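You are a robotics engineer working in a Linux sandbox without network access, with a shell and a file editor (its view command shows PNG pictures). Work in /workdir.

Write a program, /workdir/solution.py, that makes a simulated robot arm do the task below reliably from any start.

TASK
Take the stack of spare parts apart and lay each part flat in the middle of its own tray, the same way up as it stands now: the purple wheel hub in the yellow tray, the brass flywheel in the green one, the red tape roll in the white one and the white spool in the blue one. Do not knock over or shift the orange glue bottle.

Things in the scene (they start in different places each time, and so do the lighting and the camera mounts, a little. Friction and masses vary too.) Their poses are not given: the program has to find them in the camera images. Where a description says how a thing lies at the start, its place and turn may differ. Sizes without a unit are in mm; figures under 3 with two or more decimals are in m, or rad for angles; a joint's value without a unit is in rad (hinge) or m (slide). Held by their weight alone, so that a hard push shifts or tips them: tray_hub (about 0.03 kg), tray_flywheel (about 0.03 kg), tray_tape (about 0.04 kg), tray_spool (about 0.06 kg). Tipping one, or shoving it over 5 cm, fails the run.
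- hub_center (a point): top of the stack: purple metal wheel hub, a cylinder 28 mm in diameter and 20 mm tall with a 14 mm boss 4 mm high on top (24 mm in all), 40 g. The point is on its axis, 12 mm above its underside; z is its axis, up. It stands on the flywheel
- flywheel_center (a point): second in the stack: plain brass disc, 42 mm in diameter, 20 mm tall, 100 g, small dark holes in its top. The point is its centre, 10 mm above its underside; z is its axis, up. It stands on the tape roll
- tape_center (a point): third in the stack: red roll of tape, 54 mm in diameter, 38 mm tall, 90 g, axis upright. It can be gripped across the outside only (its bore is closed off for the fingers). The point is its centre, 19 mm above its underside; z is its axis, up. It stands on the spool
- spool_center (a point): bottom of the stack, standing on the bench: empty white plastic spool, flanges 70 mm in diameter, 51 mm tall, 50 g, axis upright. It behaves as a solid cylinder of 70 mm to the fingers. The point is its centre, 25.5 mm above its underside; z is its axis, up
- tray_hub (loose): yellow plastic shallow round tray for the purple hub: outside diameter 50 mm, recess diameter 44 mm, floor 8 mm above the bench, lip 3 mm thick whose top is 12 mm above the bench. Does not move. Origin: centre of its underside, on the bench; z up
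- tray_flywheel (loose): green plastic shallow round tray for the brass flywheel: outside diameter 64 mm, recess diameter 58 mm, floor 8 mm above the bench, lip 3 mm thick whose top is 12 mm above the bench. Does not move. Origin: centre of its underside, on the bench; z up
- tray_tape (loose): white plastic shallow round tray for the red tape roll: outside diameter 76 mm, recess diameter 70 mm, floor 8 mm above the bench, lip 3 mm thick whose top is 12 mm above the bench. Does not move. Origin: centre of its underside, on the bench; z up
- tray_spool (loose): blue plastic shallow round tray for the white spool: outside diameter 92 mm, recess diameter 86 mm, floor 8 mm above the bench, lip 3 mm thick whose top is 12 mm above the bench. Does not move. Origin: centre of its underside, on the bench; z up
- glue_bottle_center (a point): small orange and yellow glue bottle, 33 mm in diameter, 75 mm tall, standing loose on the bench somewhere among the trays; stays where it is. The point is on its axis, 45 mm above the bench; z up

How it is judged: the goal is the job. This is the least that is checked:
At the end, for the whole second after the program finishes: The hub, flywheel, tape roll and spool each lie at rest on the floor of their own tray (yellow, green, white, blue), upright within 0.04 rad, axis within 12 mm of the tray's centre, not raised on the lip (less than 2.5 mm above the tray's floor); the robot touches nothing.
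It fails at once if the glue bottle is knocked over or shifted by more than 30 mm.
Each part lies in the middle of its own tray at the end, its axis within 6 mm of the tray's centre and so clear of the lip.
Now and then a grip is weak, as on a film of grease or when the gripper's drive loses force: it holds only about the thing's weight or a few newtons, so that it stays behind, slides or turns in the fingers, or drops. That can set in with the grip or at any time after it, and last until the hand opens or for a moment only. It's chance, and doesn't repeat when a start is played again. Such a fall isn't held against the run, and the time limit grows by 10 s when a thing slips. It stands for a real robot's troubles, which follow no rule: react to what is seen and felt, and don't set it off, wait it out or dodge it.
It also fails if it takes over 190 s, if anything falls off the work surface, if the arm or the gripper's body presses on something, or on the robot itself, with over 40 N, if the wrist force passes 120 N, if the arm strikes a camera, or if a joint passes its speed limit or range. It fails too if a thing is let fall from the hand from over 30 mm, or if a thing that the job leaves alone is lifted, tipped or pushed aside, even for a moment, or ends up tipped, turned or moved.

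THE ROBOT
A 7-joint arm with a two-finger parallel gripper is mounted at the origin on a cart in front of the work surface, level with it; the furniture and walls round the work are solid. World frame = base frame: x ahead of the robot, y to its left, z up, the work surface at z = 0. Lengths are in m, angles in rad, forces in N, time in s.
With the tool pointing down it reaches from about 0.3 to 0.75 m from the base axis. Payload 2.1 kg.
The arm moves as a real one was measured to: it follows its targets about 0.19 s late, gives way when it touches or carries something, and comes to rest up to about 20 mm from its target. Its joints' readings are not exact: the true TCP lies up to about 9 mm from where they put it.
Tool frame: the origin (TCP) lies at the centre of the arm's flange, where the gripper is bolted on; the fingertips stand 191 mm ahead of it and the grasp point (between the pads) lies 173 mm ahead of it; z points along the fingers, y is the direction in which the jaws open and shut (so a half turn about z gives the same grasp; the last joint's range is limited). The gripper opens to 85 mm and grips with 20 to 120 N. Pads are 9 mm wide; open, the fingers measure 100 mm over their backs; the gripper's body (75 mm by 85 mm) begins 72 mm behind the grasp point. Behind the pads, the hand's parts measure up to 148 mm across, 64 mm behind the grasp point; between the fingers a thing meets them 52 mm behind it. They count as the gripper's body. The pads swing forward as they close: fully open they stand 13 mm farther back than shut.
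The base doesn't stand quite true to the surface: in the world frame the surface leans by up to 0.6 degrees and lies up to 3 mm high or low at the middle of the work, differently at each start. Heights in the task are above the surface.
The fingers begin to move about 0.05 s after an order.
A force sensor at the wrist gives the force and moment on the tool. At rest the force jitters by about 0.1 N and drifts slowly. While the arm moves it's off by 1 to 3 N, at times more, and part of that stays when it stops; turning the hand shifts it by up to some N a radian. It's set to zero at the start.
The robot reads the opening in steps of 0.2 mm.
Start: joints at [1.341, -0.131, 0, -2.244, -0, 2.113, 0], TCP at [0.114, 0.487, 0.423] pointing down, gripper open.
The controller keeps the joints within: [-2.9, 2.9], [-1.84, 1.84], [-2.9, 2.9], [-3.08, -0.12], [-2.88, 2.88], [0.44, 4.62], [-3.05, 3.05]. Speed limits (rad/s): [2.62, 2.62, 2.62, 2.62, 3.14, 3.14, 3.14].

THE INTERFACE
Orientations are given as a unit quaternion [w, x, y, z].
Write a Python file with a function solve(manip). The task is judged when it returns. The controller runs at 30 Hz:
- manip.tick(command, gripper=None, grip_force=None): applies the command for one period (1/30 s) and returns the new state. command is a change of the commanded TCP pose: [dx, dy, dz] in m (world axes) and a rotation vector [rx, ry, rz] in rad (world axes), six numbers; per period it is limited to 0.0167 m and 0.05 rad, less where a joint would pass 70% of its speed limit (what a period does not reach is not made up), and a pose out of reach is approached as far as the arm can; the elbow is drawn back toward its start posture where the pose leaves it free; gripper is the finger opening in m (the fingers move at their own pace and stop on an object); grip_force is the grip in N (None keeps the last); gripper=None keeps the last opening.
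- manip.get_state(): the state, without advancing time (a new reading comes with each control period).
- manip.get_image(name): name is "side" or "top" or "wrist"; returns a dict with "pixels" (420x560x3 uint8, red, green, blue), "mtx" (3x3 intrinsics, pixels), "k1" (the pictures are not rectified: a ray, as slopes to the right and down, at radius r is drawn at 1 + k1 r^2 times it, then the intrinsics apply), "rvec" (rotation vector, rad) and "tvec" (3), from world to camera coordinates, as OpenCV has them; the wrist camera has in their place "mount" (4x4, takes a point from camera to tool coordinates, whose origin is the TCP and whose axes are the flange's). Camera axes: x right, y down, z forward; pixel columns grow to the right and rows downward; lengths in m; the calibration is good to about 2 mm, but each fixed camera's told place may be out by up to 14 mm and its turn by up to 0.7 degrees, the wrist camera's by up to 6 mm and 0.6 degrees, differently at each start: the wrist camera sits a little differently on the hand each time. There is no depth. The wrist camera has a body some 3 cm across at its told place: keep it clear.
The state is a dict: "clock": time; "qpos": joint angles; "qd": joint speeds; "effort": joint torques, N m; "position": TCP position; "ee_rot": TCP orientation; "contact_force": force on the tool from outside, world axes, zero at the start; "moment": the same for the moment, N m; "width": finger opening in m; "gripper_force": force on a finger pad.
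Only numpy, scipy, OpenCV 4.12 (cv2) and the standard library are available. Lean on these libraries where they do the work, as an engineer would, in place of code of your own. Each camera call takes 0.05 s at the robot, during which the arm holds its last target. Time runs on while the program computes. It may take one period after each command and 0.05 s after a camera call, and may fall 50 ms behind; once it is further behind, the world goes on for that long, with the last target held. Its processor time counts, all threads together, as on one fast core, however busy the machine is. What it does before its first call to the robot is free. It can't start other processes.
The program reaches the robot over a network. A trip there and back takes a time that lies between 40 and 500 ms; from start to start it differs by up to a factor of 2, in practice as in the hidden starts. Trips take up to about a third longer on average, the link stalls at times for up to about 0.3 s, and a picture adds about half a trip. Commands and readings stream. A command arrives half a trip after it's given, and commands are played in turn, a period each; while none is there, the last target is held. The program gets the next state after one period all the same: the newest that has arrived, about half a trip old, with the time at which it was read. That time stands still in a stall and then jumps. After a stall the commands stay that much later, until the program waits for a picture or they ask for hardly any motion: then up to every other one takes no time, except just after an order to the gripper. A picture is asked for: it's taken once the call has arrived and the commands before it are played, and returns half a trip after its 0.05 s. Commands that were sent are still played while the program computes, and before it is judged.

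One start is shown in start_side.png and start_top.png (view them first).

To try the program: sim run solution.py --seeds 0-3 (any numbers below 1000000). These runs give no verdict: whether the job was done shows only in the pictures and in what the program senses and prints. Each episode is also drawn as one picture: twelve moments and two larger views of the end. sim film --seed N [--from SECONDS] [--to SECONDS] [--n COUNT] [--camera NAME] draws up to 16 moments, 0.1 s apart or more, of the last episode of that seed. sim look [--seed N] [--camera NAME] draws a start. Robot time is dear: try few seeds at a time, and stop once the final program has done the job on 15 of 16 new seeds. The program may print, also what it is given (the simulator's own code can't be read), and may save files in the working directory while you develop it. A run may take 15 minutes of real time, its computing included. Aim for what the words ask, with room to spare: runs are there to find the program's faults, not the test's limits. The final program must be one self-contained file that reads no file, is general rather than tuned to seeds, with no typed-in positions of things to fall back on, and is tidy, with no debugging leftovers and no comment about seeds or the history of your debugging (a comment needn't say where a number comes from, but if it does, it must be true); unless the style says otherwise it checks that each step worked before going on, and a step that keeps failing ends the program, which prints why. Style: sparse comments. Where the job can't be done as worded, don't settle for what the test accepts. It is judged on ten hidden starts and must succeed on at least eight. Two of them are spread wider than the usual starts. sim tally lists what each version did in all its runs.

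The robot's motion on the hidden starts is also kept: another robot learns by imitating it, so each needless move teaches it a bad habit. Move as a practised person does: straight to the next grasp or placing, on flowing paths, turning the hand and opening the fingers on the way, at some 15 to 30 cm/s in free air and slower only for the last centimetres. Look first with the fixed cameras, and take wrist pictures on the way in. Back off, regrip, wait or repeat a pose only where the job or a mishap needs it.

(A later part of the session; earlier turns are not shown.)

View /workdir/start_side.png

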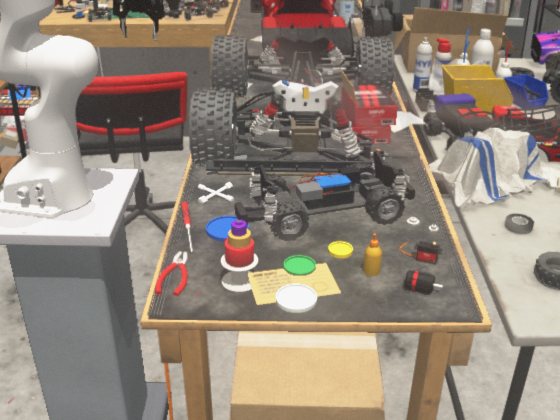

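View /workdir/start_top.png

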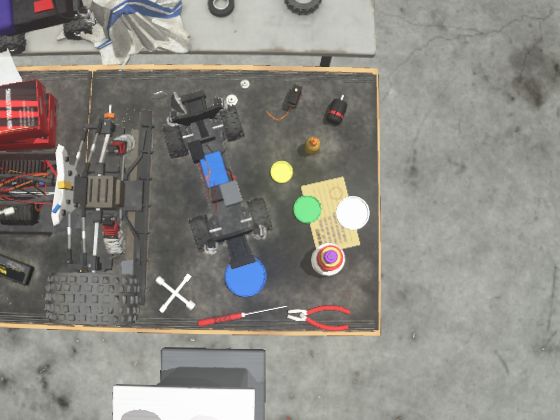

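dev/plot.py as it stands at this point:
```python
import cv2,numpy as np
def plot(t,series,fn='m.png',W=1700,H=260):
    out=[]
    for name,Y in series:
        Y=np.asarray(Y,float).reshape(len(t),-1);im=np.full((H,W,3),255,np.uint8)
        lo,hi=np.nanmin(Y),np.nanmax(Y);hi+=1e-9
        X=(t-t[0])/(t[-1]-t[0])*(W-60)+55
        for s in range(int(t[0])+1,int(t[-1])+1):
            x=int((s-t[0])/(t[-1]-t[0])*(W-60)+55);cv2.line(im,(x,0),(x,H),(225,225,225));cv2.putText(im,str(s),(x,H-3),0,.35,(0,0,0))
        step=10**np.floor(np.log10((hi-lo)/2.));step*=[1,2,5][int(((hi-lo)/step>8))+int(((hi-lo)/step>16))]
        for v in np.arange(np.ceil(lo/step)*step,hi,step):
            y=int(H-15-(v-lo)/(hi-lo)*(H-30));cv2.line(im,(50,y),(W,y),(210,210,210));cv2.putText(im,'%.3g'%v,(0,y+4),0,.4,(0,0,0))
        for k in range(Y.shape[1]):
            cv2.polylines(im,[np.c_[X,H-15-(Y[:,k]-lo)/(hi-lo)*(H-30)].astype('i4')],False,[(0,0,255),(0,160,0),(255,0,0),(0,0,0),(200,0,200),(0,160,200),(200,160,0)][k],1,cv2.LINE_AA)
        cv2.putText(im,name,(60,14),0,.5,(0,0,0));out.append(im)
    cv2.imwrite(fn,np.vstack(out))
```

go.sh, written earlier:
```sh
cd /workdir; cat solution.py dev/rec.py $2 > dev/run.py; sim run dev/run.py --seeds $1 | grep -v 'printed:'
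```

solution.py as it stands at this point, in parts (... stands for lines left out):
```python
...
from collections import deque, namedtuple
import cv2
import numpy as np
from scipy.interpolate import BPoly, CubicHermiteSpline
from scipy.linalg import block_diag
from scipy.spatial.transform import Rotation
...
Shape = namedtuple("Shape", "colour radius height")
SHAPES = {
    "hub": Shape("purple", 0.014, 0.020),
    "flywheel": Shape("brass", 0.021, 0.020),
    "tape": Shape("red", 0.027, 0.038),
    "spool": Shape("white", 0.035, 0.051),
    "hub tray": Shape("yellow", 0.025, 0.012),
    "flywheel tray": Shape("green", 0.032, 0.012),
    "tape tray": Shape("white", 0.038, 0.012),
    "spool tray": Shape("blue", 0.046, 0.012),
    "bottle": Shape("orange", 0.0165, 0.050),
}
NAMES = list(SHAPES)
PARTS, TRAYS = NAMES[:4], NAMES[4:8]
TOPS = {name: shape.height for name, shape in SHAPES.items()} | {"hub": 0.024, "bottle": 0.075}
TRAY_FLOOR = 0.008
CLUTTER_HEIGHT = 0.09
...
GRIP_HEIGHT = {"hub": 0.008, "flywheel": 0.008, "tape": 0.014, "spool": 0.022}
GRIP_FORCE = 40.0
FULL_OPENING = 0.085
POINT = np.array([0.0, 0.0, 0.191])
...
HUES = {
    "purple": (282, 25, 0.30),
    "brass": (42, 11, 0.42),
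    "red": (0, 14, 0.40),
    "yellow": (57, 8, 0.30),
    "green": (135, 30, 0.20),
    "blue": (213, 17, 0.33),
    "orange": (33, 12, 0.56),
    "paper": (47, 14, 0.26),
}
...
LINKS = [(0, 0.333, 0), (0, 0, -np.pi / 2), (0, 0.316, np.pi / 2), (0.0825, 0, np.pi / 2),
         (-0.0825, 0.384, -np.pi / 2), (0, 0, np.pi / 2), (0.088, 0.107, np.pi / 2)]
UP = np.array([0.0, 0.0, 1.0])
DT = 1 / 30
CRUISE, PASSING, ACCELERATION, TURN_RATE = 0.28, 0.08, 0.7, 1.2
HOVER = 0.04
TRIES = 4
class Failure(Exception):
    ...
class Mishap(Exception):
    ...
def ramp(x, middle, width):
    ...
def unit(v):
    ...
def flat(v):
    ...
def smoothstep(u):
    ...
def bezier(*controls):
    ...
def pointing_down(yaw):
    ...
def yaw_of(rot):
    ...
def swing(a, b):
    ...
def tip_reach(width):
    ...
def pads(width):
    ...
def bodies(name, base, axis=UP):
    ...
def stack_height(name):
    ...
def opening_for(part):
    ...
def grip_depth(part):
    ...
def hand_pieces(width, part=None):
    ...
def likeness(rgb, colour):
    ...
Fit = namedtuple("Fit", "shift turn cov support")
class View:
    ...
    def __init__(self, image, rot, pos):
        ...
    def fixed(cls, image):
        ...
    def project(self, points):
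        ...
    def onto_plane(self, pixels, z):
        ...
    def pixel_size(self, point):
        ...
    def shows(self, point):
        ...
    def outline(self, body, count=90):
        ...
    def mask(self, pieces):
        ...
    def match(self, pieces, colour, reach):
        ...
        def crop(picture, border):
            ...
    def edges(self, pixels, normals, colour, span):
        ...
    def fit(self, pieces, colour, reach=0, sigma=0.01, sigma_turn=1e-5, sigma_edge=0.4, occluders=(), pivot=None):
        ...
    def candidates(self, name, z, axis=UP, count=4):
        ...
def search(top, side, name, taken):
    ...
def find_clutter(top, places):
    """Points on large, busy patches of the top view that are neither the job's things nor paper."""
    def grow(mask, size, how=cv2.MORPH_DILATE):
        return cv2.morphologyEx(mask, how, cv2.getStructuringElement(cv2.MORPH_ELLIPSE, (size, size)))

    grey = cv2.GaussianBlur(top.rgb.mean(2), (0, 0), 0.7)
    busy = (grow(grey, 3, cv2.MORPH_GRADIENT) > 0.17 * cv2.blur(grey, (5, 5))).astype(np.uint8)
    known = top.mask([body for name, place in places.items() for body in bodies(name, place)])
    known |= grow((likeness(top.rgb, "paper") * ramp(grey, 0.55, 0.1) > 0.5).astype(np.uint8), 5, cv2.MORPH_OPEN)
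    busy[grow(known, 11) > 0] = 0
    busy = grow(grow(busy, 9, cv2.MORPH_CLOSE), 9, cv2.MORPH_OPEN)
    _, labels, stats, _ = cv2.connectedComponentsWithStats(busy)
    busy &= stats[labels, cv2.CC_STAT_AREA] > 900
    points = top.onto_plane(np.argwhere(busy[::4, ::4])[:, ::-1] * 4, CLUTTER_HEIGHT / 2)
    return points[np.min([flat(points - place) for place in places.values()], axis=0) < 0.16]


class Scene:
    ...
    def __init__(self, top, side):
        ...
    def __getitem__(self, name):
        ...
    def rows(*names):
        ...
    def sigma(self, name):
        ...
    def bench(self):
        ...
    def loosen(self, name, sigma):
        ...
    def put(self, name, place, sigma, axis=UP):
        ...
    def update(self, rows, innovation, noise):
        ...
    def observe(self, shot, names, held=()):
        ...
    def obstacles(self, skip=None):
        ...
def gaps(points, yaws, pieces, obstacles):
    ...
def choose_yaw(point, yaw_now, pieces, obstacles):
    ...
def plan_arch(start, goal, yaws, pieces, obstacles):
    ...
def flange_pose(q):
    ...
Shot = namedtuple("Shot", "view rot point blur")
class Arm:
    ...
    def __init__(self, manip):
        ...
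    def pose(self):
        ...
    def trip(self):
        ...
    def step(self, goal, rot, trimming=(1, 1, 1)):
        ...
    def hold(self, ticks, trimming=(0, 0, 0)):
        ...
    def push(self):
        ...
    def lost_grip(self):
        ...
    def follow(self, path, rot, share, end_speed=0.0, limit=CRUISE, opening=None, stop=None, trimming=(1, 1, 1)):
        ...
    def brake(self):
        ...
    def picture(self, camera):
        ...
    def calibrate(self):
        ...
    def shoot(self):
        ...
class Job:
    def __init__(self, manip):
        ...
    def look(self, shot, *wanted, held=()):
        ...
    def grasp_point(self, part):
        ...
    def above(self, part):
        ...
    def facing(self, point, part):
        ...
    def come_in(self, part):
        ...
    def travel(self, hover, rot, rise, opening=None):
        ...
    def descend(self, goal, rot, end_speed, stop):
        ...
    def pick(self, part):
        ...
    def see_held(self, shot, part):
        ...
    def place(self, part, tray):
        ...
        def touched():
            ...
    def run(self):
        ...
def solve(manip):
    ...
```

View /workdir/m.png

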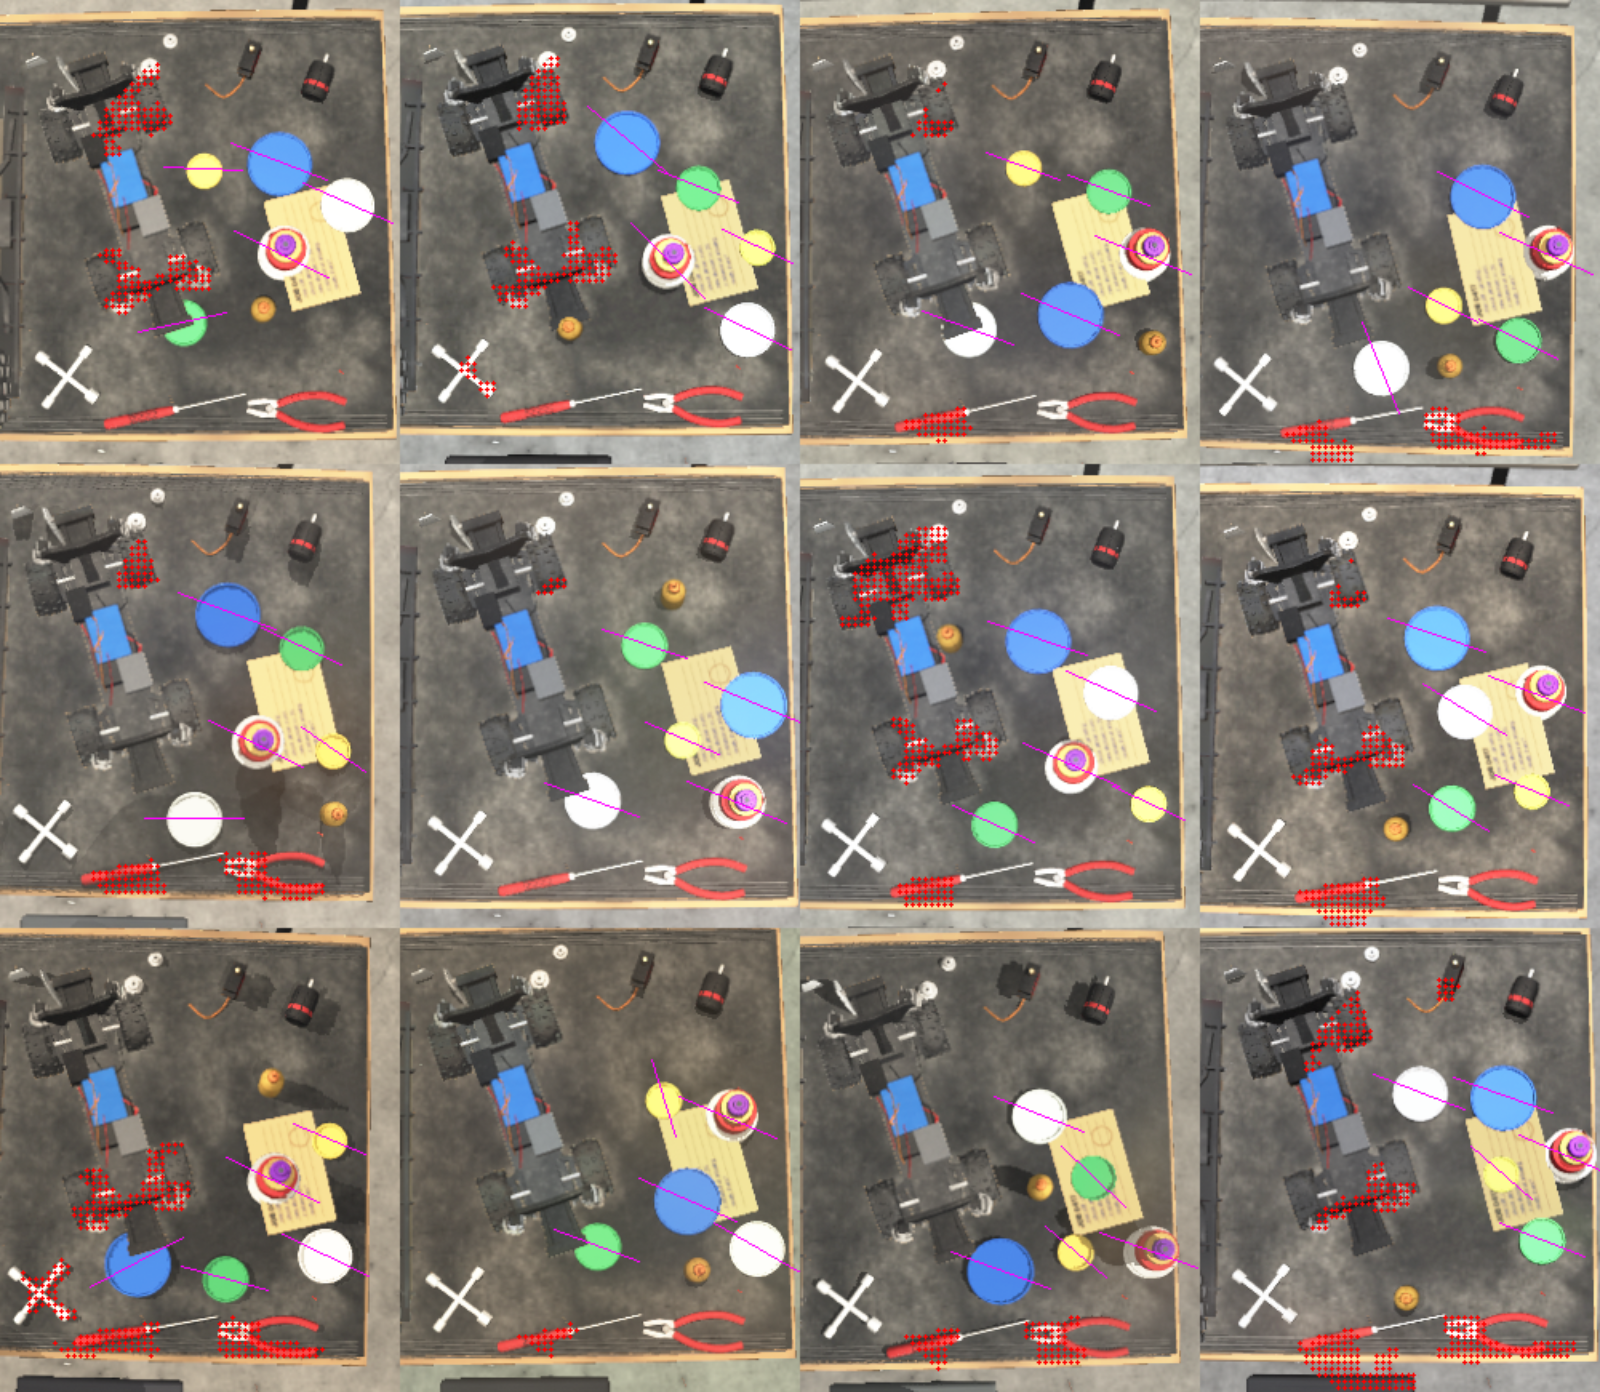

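```bash
cd /workdir; python3 - <<'E'
import re
s=open('solution.py').read()
s=s.replace('''    busy = (grow(grey, 3, cv2.MORPH_GRADIENT) > 0.17 * cv2.blur(grey, (5, 5))).astype(np.uint8)
''','''    busy = (grow(grey, 3, cv2.MORPH_GRADIENT) > 0.125 * cv2.blur(grey, (5, 5))).astype(np.uint8)
''').replace('''    busy = grow(grow(busy, 9, cv2.MORPH_CLOSE), 9, cv2.MORPH_OPEN)
    _, labels, stats, _ = cv2.connectedComponentsWithStats(busy)
    busy &= stats[labels, cv2.CC_STAT_AREA] > 900
''','''    _, labels, stats, _ = cv2.connectedComponentsWithStats(busy)
    busy &= stats[labels, cv2.CC_STAT_AREA] > 300
    busy = grow(grow(busy, 17, cv2.MORPH_CLOSE), 17, cv2.MORPH_OPEN)
''').replace('''    return points[np.min([flat(points - place) for place in places.values()], axis=0) < 0.16]''','''    near = np.min([flat(points - place) for place in places.values()], axis=0) < 0.16
    return points[near & (points[:, 0] > min(place[0] for place in places.values()) - 0.02)]''')
open('solution.py','w').write(s)
E
cat > dev/t_cl.py <<'E'
import pickle,glob,numpy as np,time,cv2,sys
sys.path.insert(0,'.')
from solution import *
tiles=[]
for fn in sorted(glob.glob('data/s_*')):
    s=pickle.load(open(fn,'rb'));t=time.time();top=View.fixed(s['top']);sc=Scene(top,View.fixed(s['side']))
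    I=s['top']['pixels'][...,::-1].copy()
    for p in top.project(sc.clutter): cv2.circle(I,tuple(p.astype(int)),1,(0,0,255),-1)
    for n in ['spool']+TRAYS:
        part=n.split()[0];pt=sc[n]+UP*(grip_depth(part)+.008*(n in TRAYS));y=choose_yaw(pt,-.4,hand_pieces(opening_for(part)),sc.obstacles(part));d=np.array([np.sin(y),-np.cos(y),0])*(opening_for(part)/2+.03)
        a,b=top.project(np.array([pt+d,pt-d])).astype(int);cv2.line(I,tuple(a),tuple(b),(255,0,255),1)
    tiles.append(I[60:350,150:400])
cv2.imwrite('m.png',cv2.resize(np.vstack([np.hstack(tiles[i:i+4]) for i in (0,4,8)]),None,fx=1.3,fy=1.3))
E
python3 dev/t_cl.py; bash dev/go.sh 0
```

View /workdir/m.png

```text
seed 0: ran (35.9 s, 0.23 s of it while the program computed)
  peaks (forces smoothed over 0.04 s; joint_speed as a share of its limit): {'wrist_N': 9.64, 'joint_speed': 0.39}
    hub offset [ 4.5 -6.6  5.6] aim [ 3.7 -2.2 -0.4] {'hub': np.float64(0.97), 'hub tray': np.float64(0.58)}
    flywheel offset [ 4.7 -2.6  8.2] aim [0.5 1.  0.7] {'flywheel': np.float64(0.99), 'flywheel tray': np.float64(0.4)}
    tape offset [ 1.9 -1.7  8. ] aim [-0.2  0.6  0.5] {'tape': np.float64(0.86), 'tape tray': np.float64(0.5)}
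    spool offset [-2.4 -0.9  8.8] aim [ 0.8 -1.   2.7] {'spool': np.float64(0.51), 'spool tray': np.float64(0.56)}
    log 2149063
seed 0 drawn, picture: /workdir/pics/film_15_0.png
1 run
```

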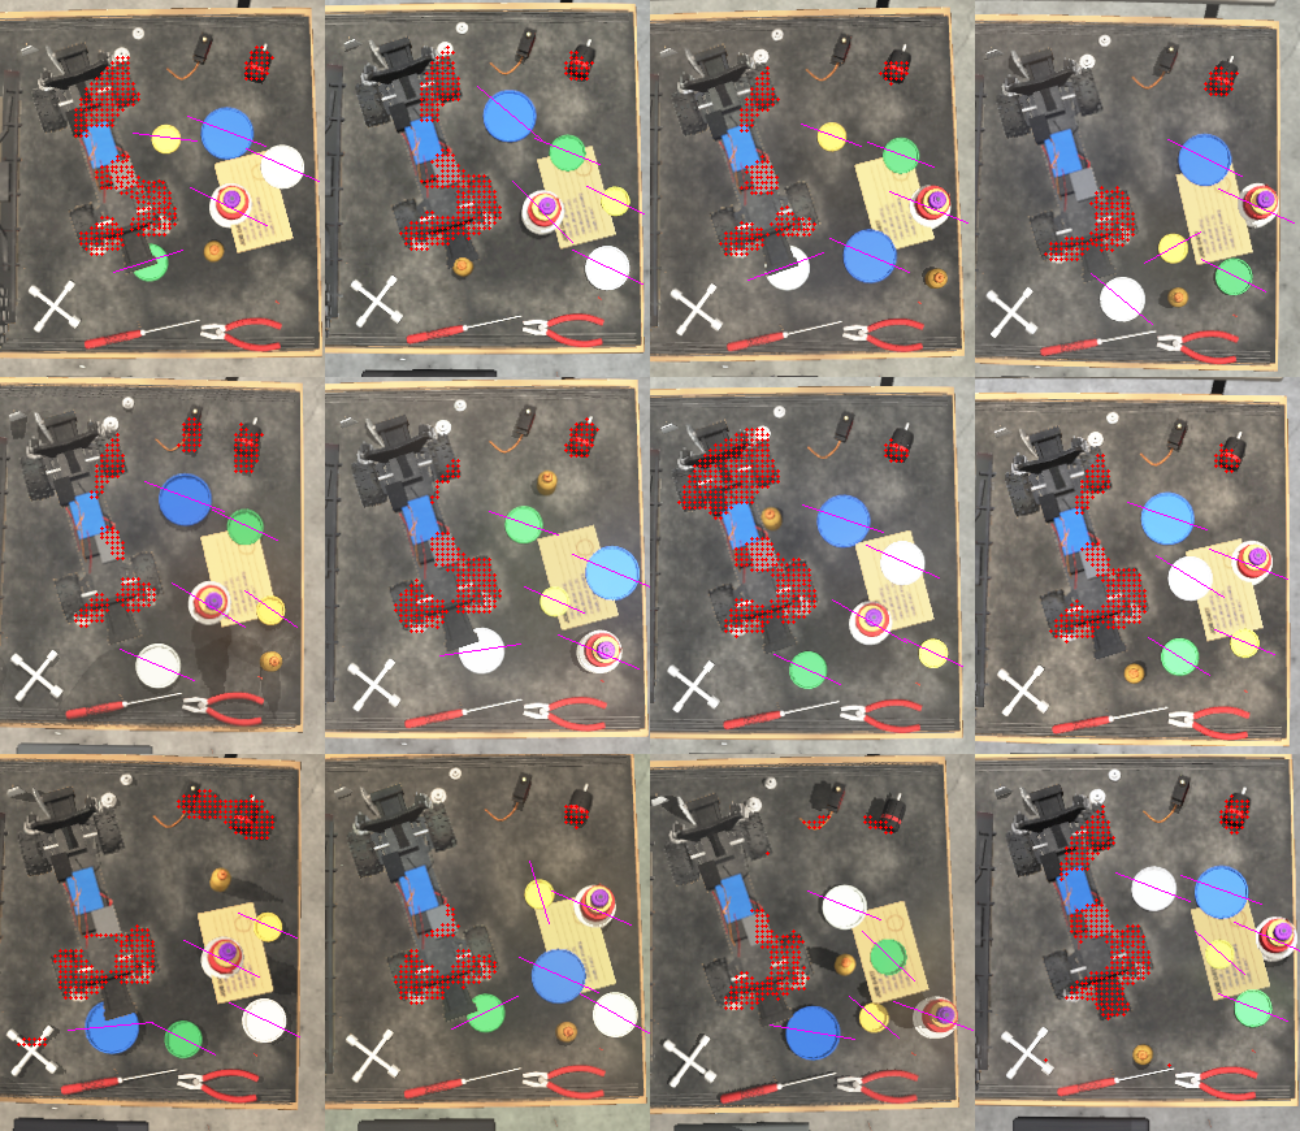

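```bash
cd /workdir; cat > dev/show.py <<'E'
import pickle,sys,numpy as np,cv2
sys.path.insert(0,'.')
from solution import *
from plot import plot
np.set_printoptions(precision=1,suppress=True,linewidth=170)
L=pickle.load(open(f'data/r_{sys.argv[1]}.pkl','rb'))
T=L['ticks'];S=[k[5] for k in T];t=np.array([s['clock'] for s in S])
R=Rotation.from_quat([s['ee_rot'] for s in S],scalar_first=True);P=np.array([s['position'] for s in S])+R.apply(POINT)
G=np.array([k[0] for k in T]);w=np.median([p[3]['clock']-p[2]['clock'] for p in L['pics']]);d=.21+(w-.05)/1.5;print('wait',w)
Gd=np.stack([np.interp(t-d,t,G[:,k]) for k in range(3)],1)
m=(t>=float(sys.argv[2]))&(t<=float(sys.argv[3])) if len(sys.argv)>3 else t>0
plot(t[m],[(a,b[m]) for a,b in [('point',P),('speed',np.linalg.norm(np.gradient(P,axis=0),axis=1)/np.maximum(np.gradient(t),1/30)),('err',((P-Gd)*1e3).clip(-12,12)),('trim',np.array([k[1] for k in T])*1e3),('tilt',R.apply(UP)[:,:2]*1e3),('F',np.array([s['contact_force'] for s in S]).clip(-12,12)),('w',np.array([[s['width']*1e3,s['gripper_force'],k[4]*1e3] for s,k in zip(S,T)]))]],H=220)
tiles=[]
for i,(n,im,a,b,_) in enumerate(L['pics']):
    if i<3: continue
    I=cv2.resize(im['pixels'][...,::-1],None,fx=1.5,fy=1.5)
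    for j,rv,tv,pieces,col,ar,kw,f in L['fits']:
        if j!=i: continue
        r=Rotation.from_rotvec(rv).inv();v=View(im,r,-r.apply(tv));pv=kw.get('pivot',np.vstack(pieces).mean(0))
        for body in pieces:
            for p in v.project(v.outline(f[1].apply(body-pv)+pv+f[0],60)[0]): cv2.circle(I,tuple(((p+.5)*1.5).astype(int)),1,(0,255,0) if f[3]>.28 else (0,0,255),-1)
    cv2.putText(I,f"{i} t={b['clock']:.1f}",(200,160),0,.7,(0,255,255),2);tiles.append(I[130:600,180:660] if n=='wrist' else cv2.resize(I,(480,470)))
while len(tiles)%4: tiles.append(tiles[0]*0)
cv2.imwrite('m2.png',np.vstack([np.hstack(tiles[i:i+4]) for i in range(0,len(tiles),4)]))
for n in NAMES:
    print(n)
    for j,b,a,f,pt,blur in L['obs']:
        if n in f: k=NAMES.index(n);print('  ',j,'meas',(b[k]+f[n][0])*1e3,'sd',np.sqrt(np.diag(f[n][2]))*1e3,'est',a[k]*1e3,round(f[n][3],2),'blur',blur*1e3)
E
python3 dev/show.py 2149063
```

View /workdir/m.png

View /workdir/m2.png

```text
wait 0.3166499999999992
hub
   3 meas [ 432.5 -230.1  107.8] sd [0.7 0.3 5.6] est [ 431.4 -228.5  111.4] 0.98 blur [ 0.4 -4.7 -0.2]
   4 meas [ 429.3 -222.3  103.3] sd [0.4 1.6 4.6] est [ 429.4 -223.4  110.3] 0.99 blur [ 0.7 -1.6 -4.2]
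   6 meas [ 414.4 -345.6    7.7] sd [1.  0.6 2.2] est [ 414.  -345.7    8.5] 0.97 blur [-0.1  0.1 -0.1]
flywheel
   3 meas [ 432.2 -229.3   91.2] sd [0.6 0.3 4.5] est [ 431.5 -227.8   91.4] 0.9 blur [ 0.4 -4.7 -0.2]
   4 meas [ 428.9 -222.6   87. ] sd [0.3 1.2 4. ] est [ 429.3 -222.6   90.4] 0.71 blur [ 0.7 -1.6 -4.2]
   7 meas [ 428.5 -219.1   92.2] sd [0.8 0.4 2.6] est [ 428.3 -219.4   92.4] 0.94 blur [-0.1  2.3  0.5]
   9 meas [ 559.1 -401.1   12.6] sd [0.6 0.5 1.5] est [ 559.  -401.1   12.9] 0.99 blur [ 0.1 -0.1  0. ]
tape
   3 meas [ 429.9 -229.    56.8] sd [0.5 0.3 4.1] est [ 429.4 -227.7   53.5] 0.72 blur [ 0.4 -4.7 -0.2]
   4 meas [ 426.8 -223.7   52.4] sd [0.3 1.  3.8] est [ 427.4 -222.7   52.4] 0.66 blur [ 0.7 -1.6 -4.2]
   7 meas [ 425.6 -218.8   57.3] sd [0.7 0.4 2.6] est [ 426.1 -219.4   54.7] 0.67 blur [-0.1  2.3  0.5]
   10 meas [ 422.9 -218.9   56.5] sd [0.5 0.2 2. ] est [ 423.8 -219.7   55.6] 0.89 blur [-1.7  1.9  0.3]
   12 meas [ 510.3 -292.8   14.1] sd [0.5 0.3 1. ] est [ 510.1 -292.8   13.9] 0.86 blur [ 0.1 -0.1  0. ]
spool
   13 meas [ 421.7 -222.     5.2] sd [0.5 0.1 1.6] est [ 422.5 -222.4    5.3] 0.56 blur [-2.3  1.8 -0.3]
   15 meas [ 626.9 -243.5   15. ] sd [0.4 0.1 0.7] est [ 626.4 -243.5   14.5] 0.51 blur [ 0. -0. -0.]
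hub tray
   4 meas [ 411.6 -343.3    0.4] sd [0.2 0.5 4.8] est [ 412.  -343.3    1.1] 1.0 blur [ 0.7 -1.6 -4.2]
   5 meas [ 409.2 -341.6    2.2] sd [0.8 0.5 2.8] est [ 409.9 -342.1    1.5] 0.83 blur [-0.1 -1.3 -1.2]
   6 meas [ 409.1 -338.2    4.1] sd [0.7 0.4 1.8] est [ 409.6 -339.1    2.8] 0.58 blur [-0.1  0.1 -0.1]
flywheel tray
   4 meas [ 563.  -401.1   -7.6] sd [1.8 1.  4.2] est [ 561.  -400.2    1. ] 0.62 blur [ 0.7 -1.6 -4.2]
   8 meas [ 556.4 -402.8    5.6] sd [0.9 0.8 3.4] est [ 556.1 -400.6    3.8] 0.48 blur [ 2.  -2.6 -1.7]
   9 meas [ 554.  -398.2    5.3] sd [0.5 0.4 1.4] est [ 554.4 -398.6    4.7] 0.4 blur [ 0.1 -0.1  0. ]
tape tray
   3 meas [ 515.8 -300.5   -1. ] sd [1.3 0.9 4.4] est [ 513.7 -298.3    2.5] 0.66 blur [ 0.4 -4.7 -0.2]
   4 meas [ 509.8 -292.9   -1.1] sd [1.  0.2 3.6] est [ 510.7 -293.1    1.2] 0.99 blur [ 0.7 -1.6 -4.2]
   11 meas [ 510.6 -293.8    6.1] sd [0.9 0.5 2.8] est [ 508.7 -292.3    5. ] 0.48 blur [ 1.9 -1.5 -1. ]
   12 meas [ 508.  -290.8    7.6] sd [0.5 0.3 1.5] est [ 508.2 -291.1    6. ] 0.5 blur [ 0.1 -0.1  0. ]
spool tray
   3 meas [ 635.9 -249.7    5.9] sd [2.1 0.4 3.7] est [ 636.2 -248.5    2.8] 0.78 blur [ 0.4 -4.7 -0.2]
   4 meas [ 632.3 -242.6   -1.5] sd [2.  0.6 3.3] est [ 633.3 -243.3    1.5] 0.89 blur [ 0.7 -1.6 -4.2]
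   14 meas [ 626.6 -242.7   -0.1] sd [0.7 0.2 2.3] est [ 625.5 -242.4    4.3] 0.56 blur [ 16.7  -2.1 -18.6]
   15 meas [ 629.3 -242.6    7.6] sd [0.4 0.2 1.2] est [ 628.9 -242.6    5.7] 0.56 blur [ 0. -0. -0.]
bottle
   5 meas [ 446.4 -404.3    5.9] sd [3.4 3.9 9.3] est [ 448.4 -406.3    1.5] 0.36 blur [-0.1 -1.3 -1.2]
```

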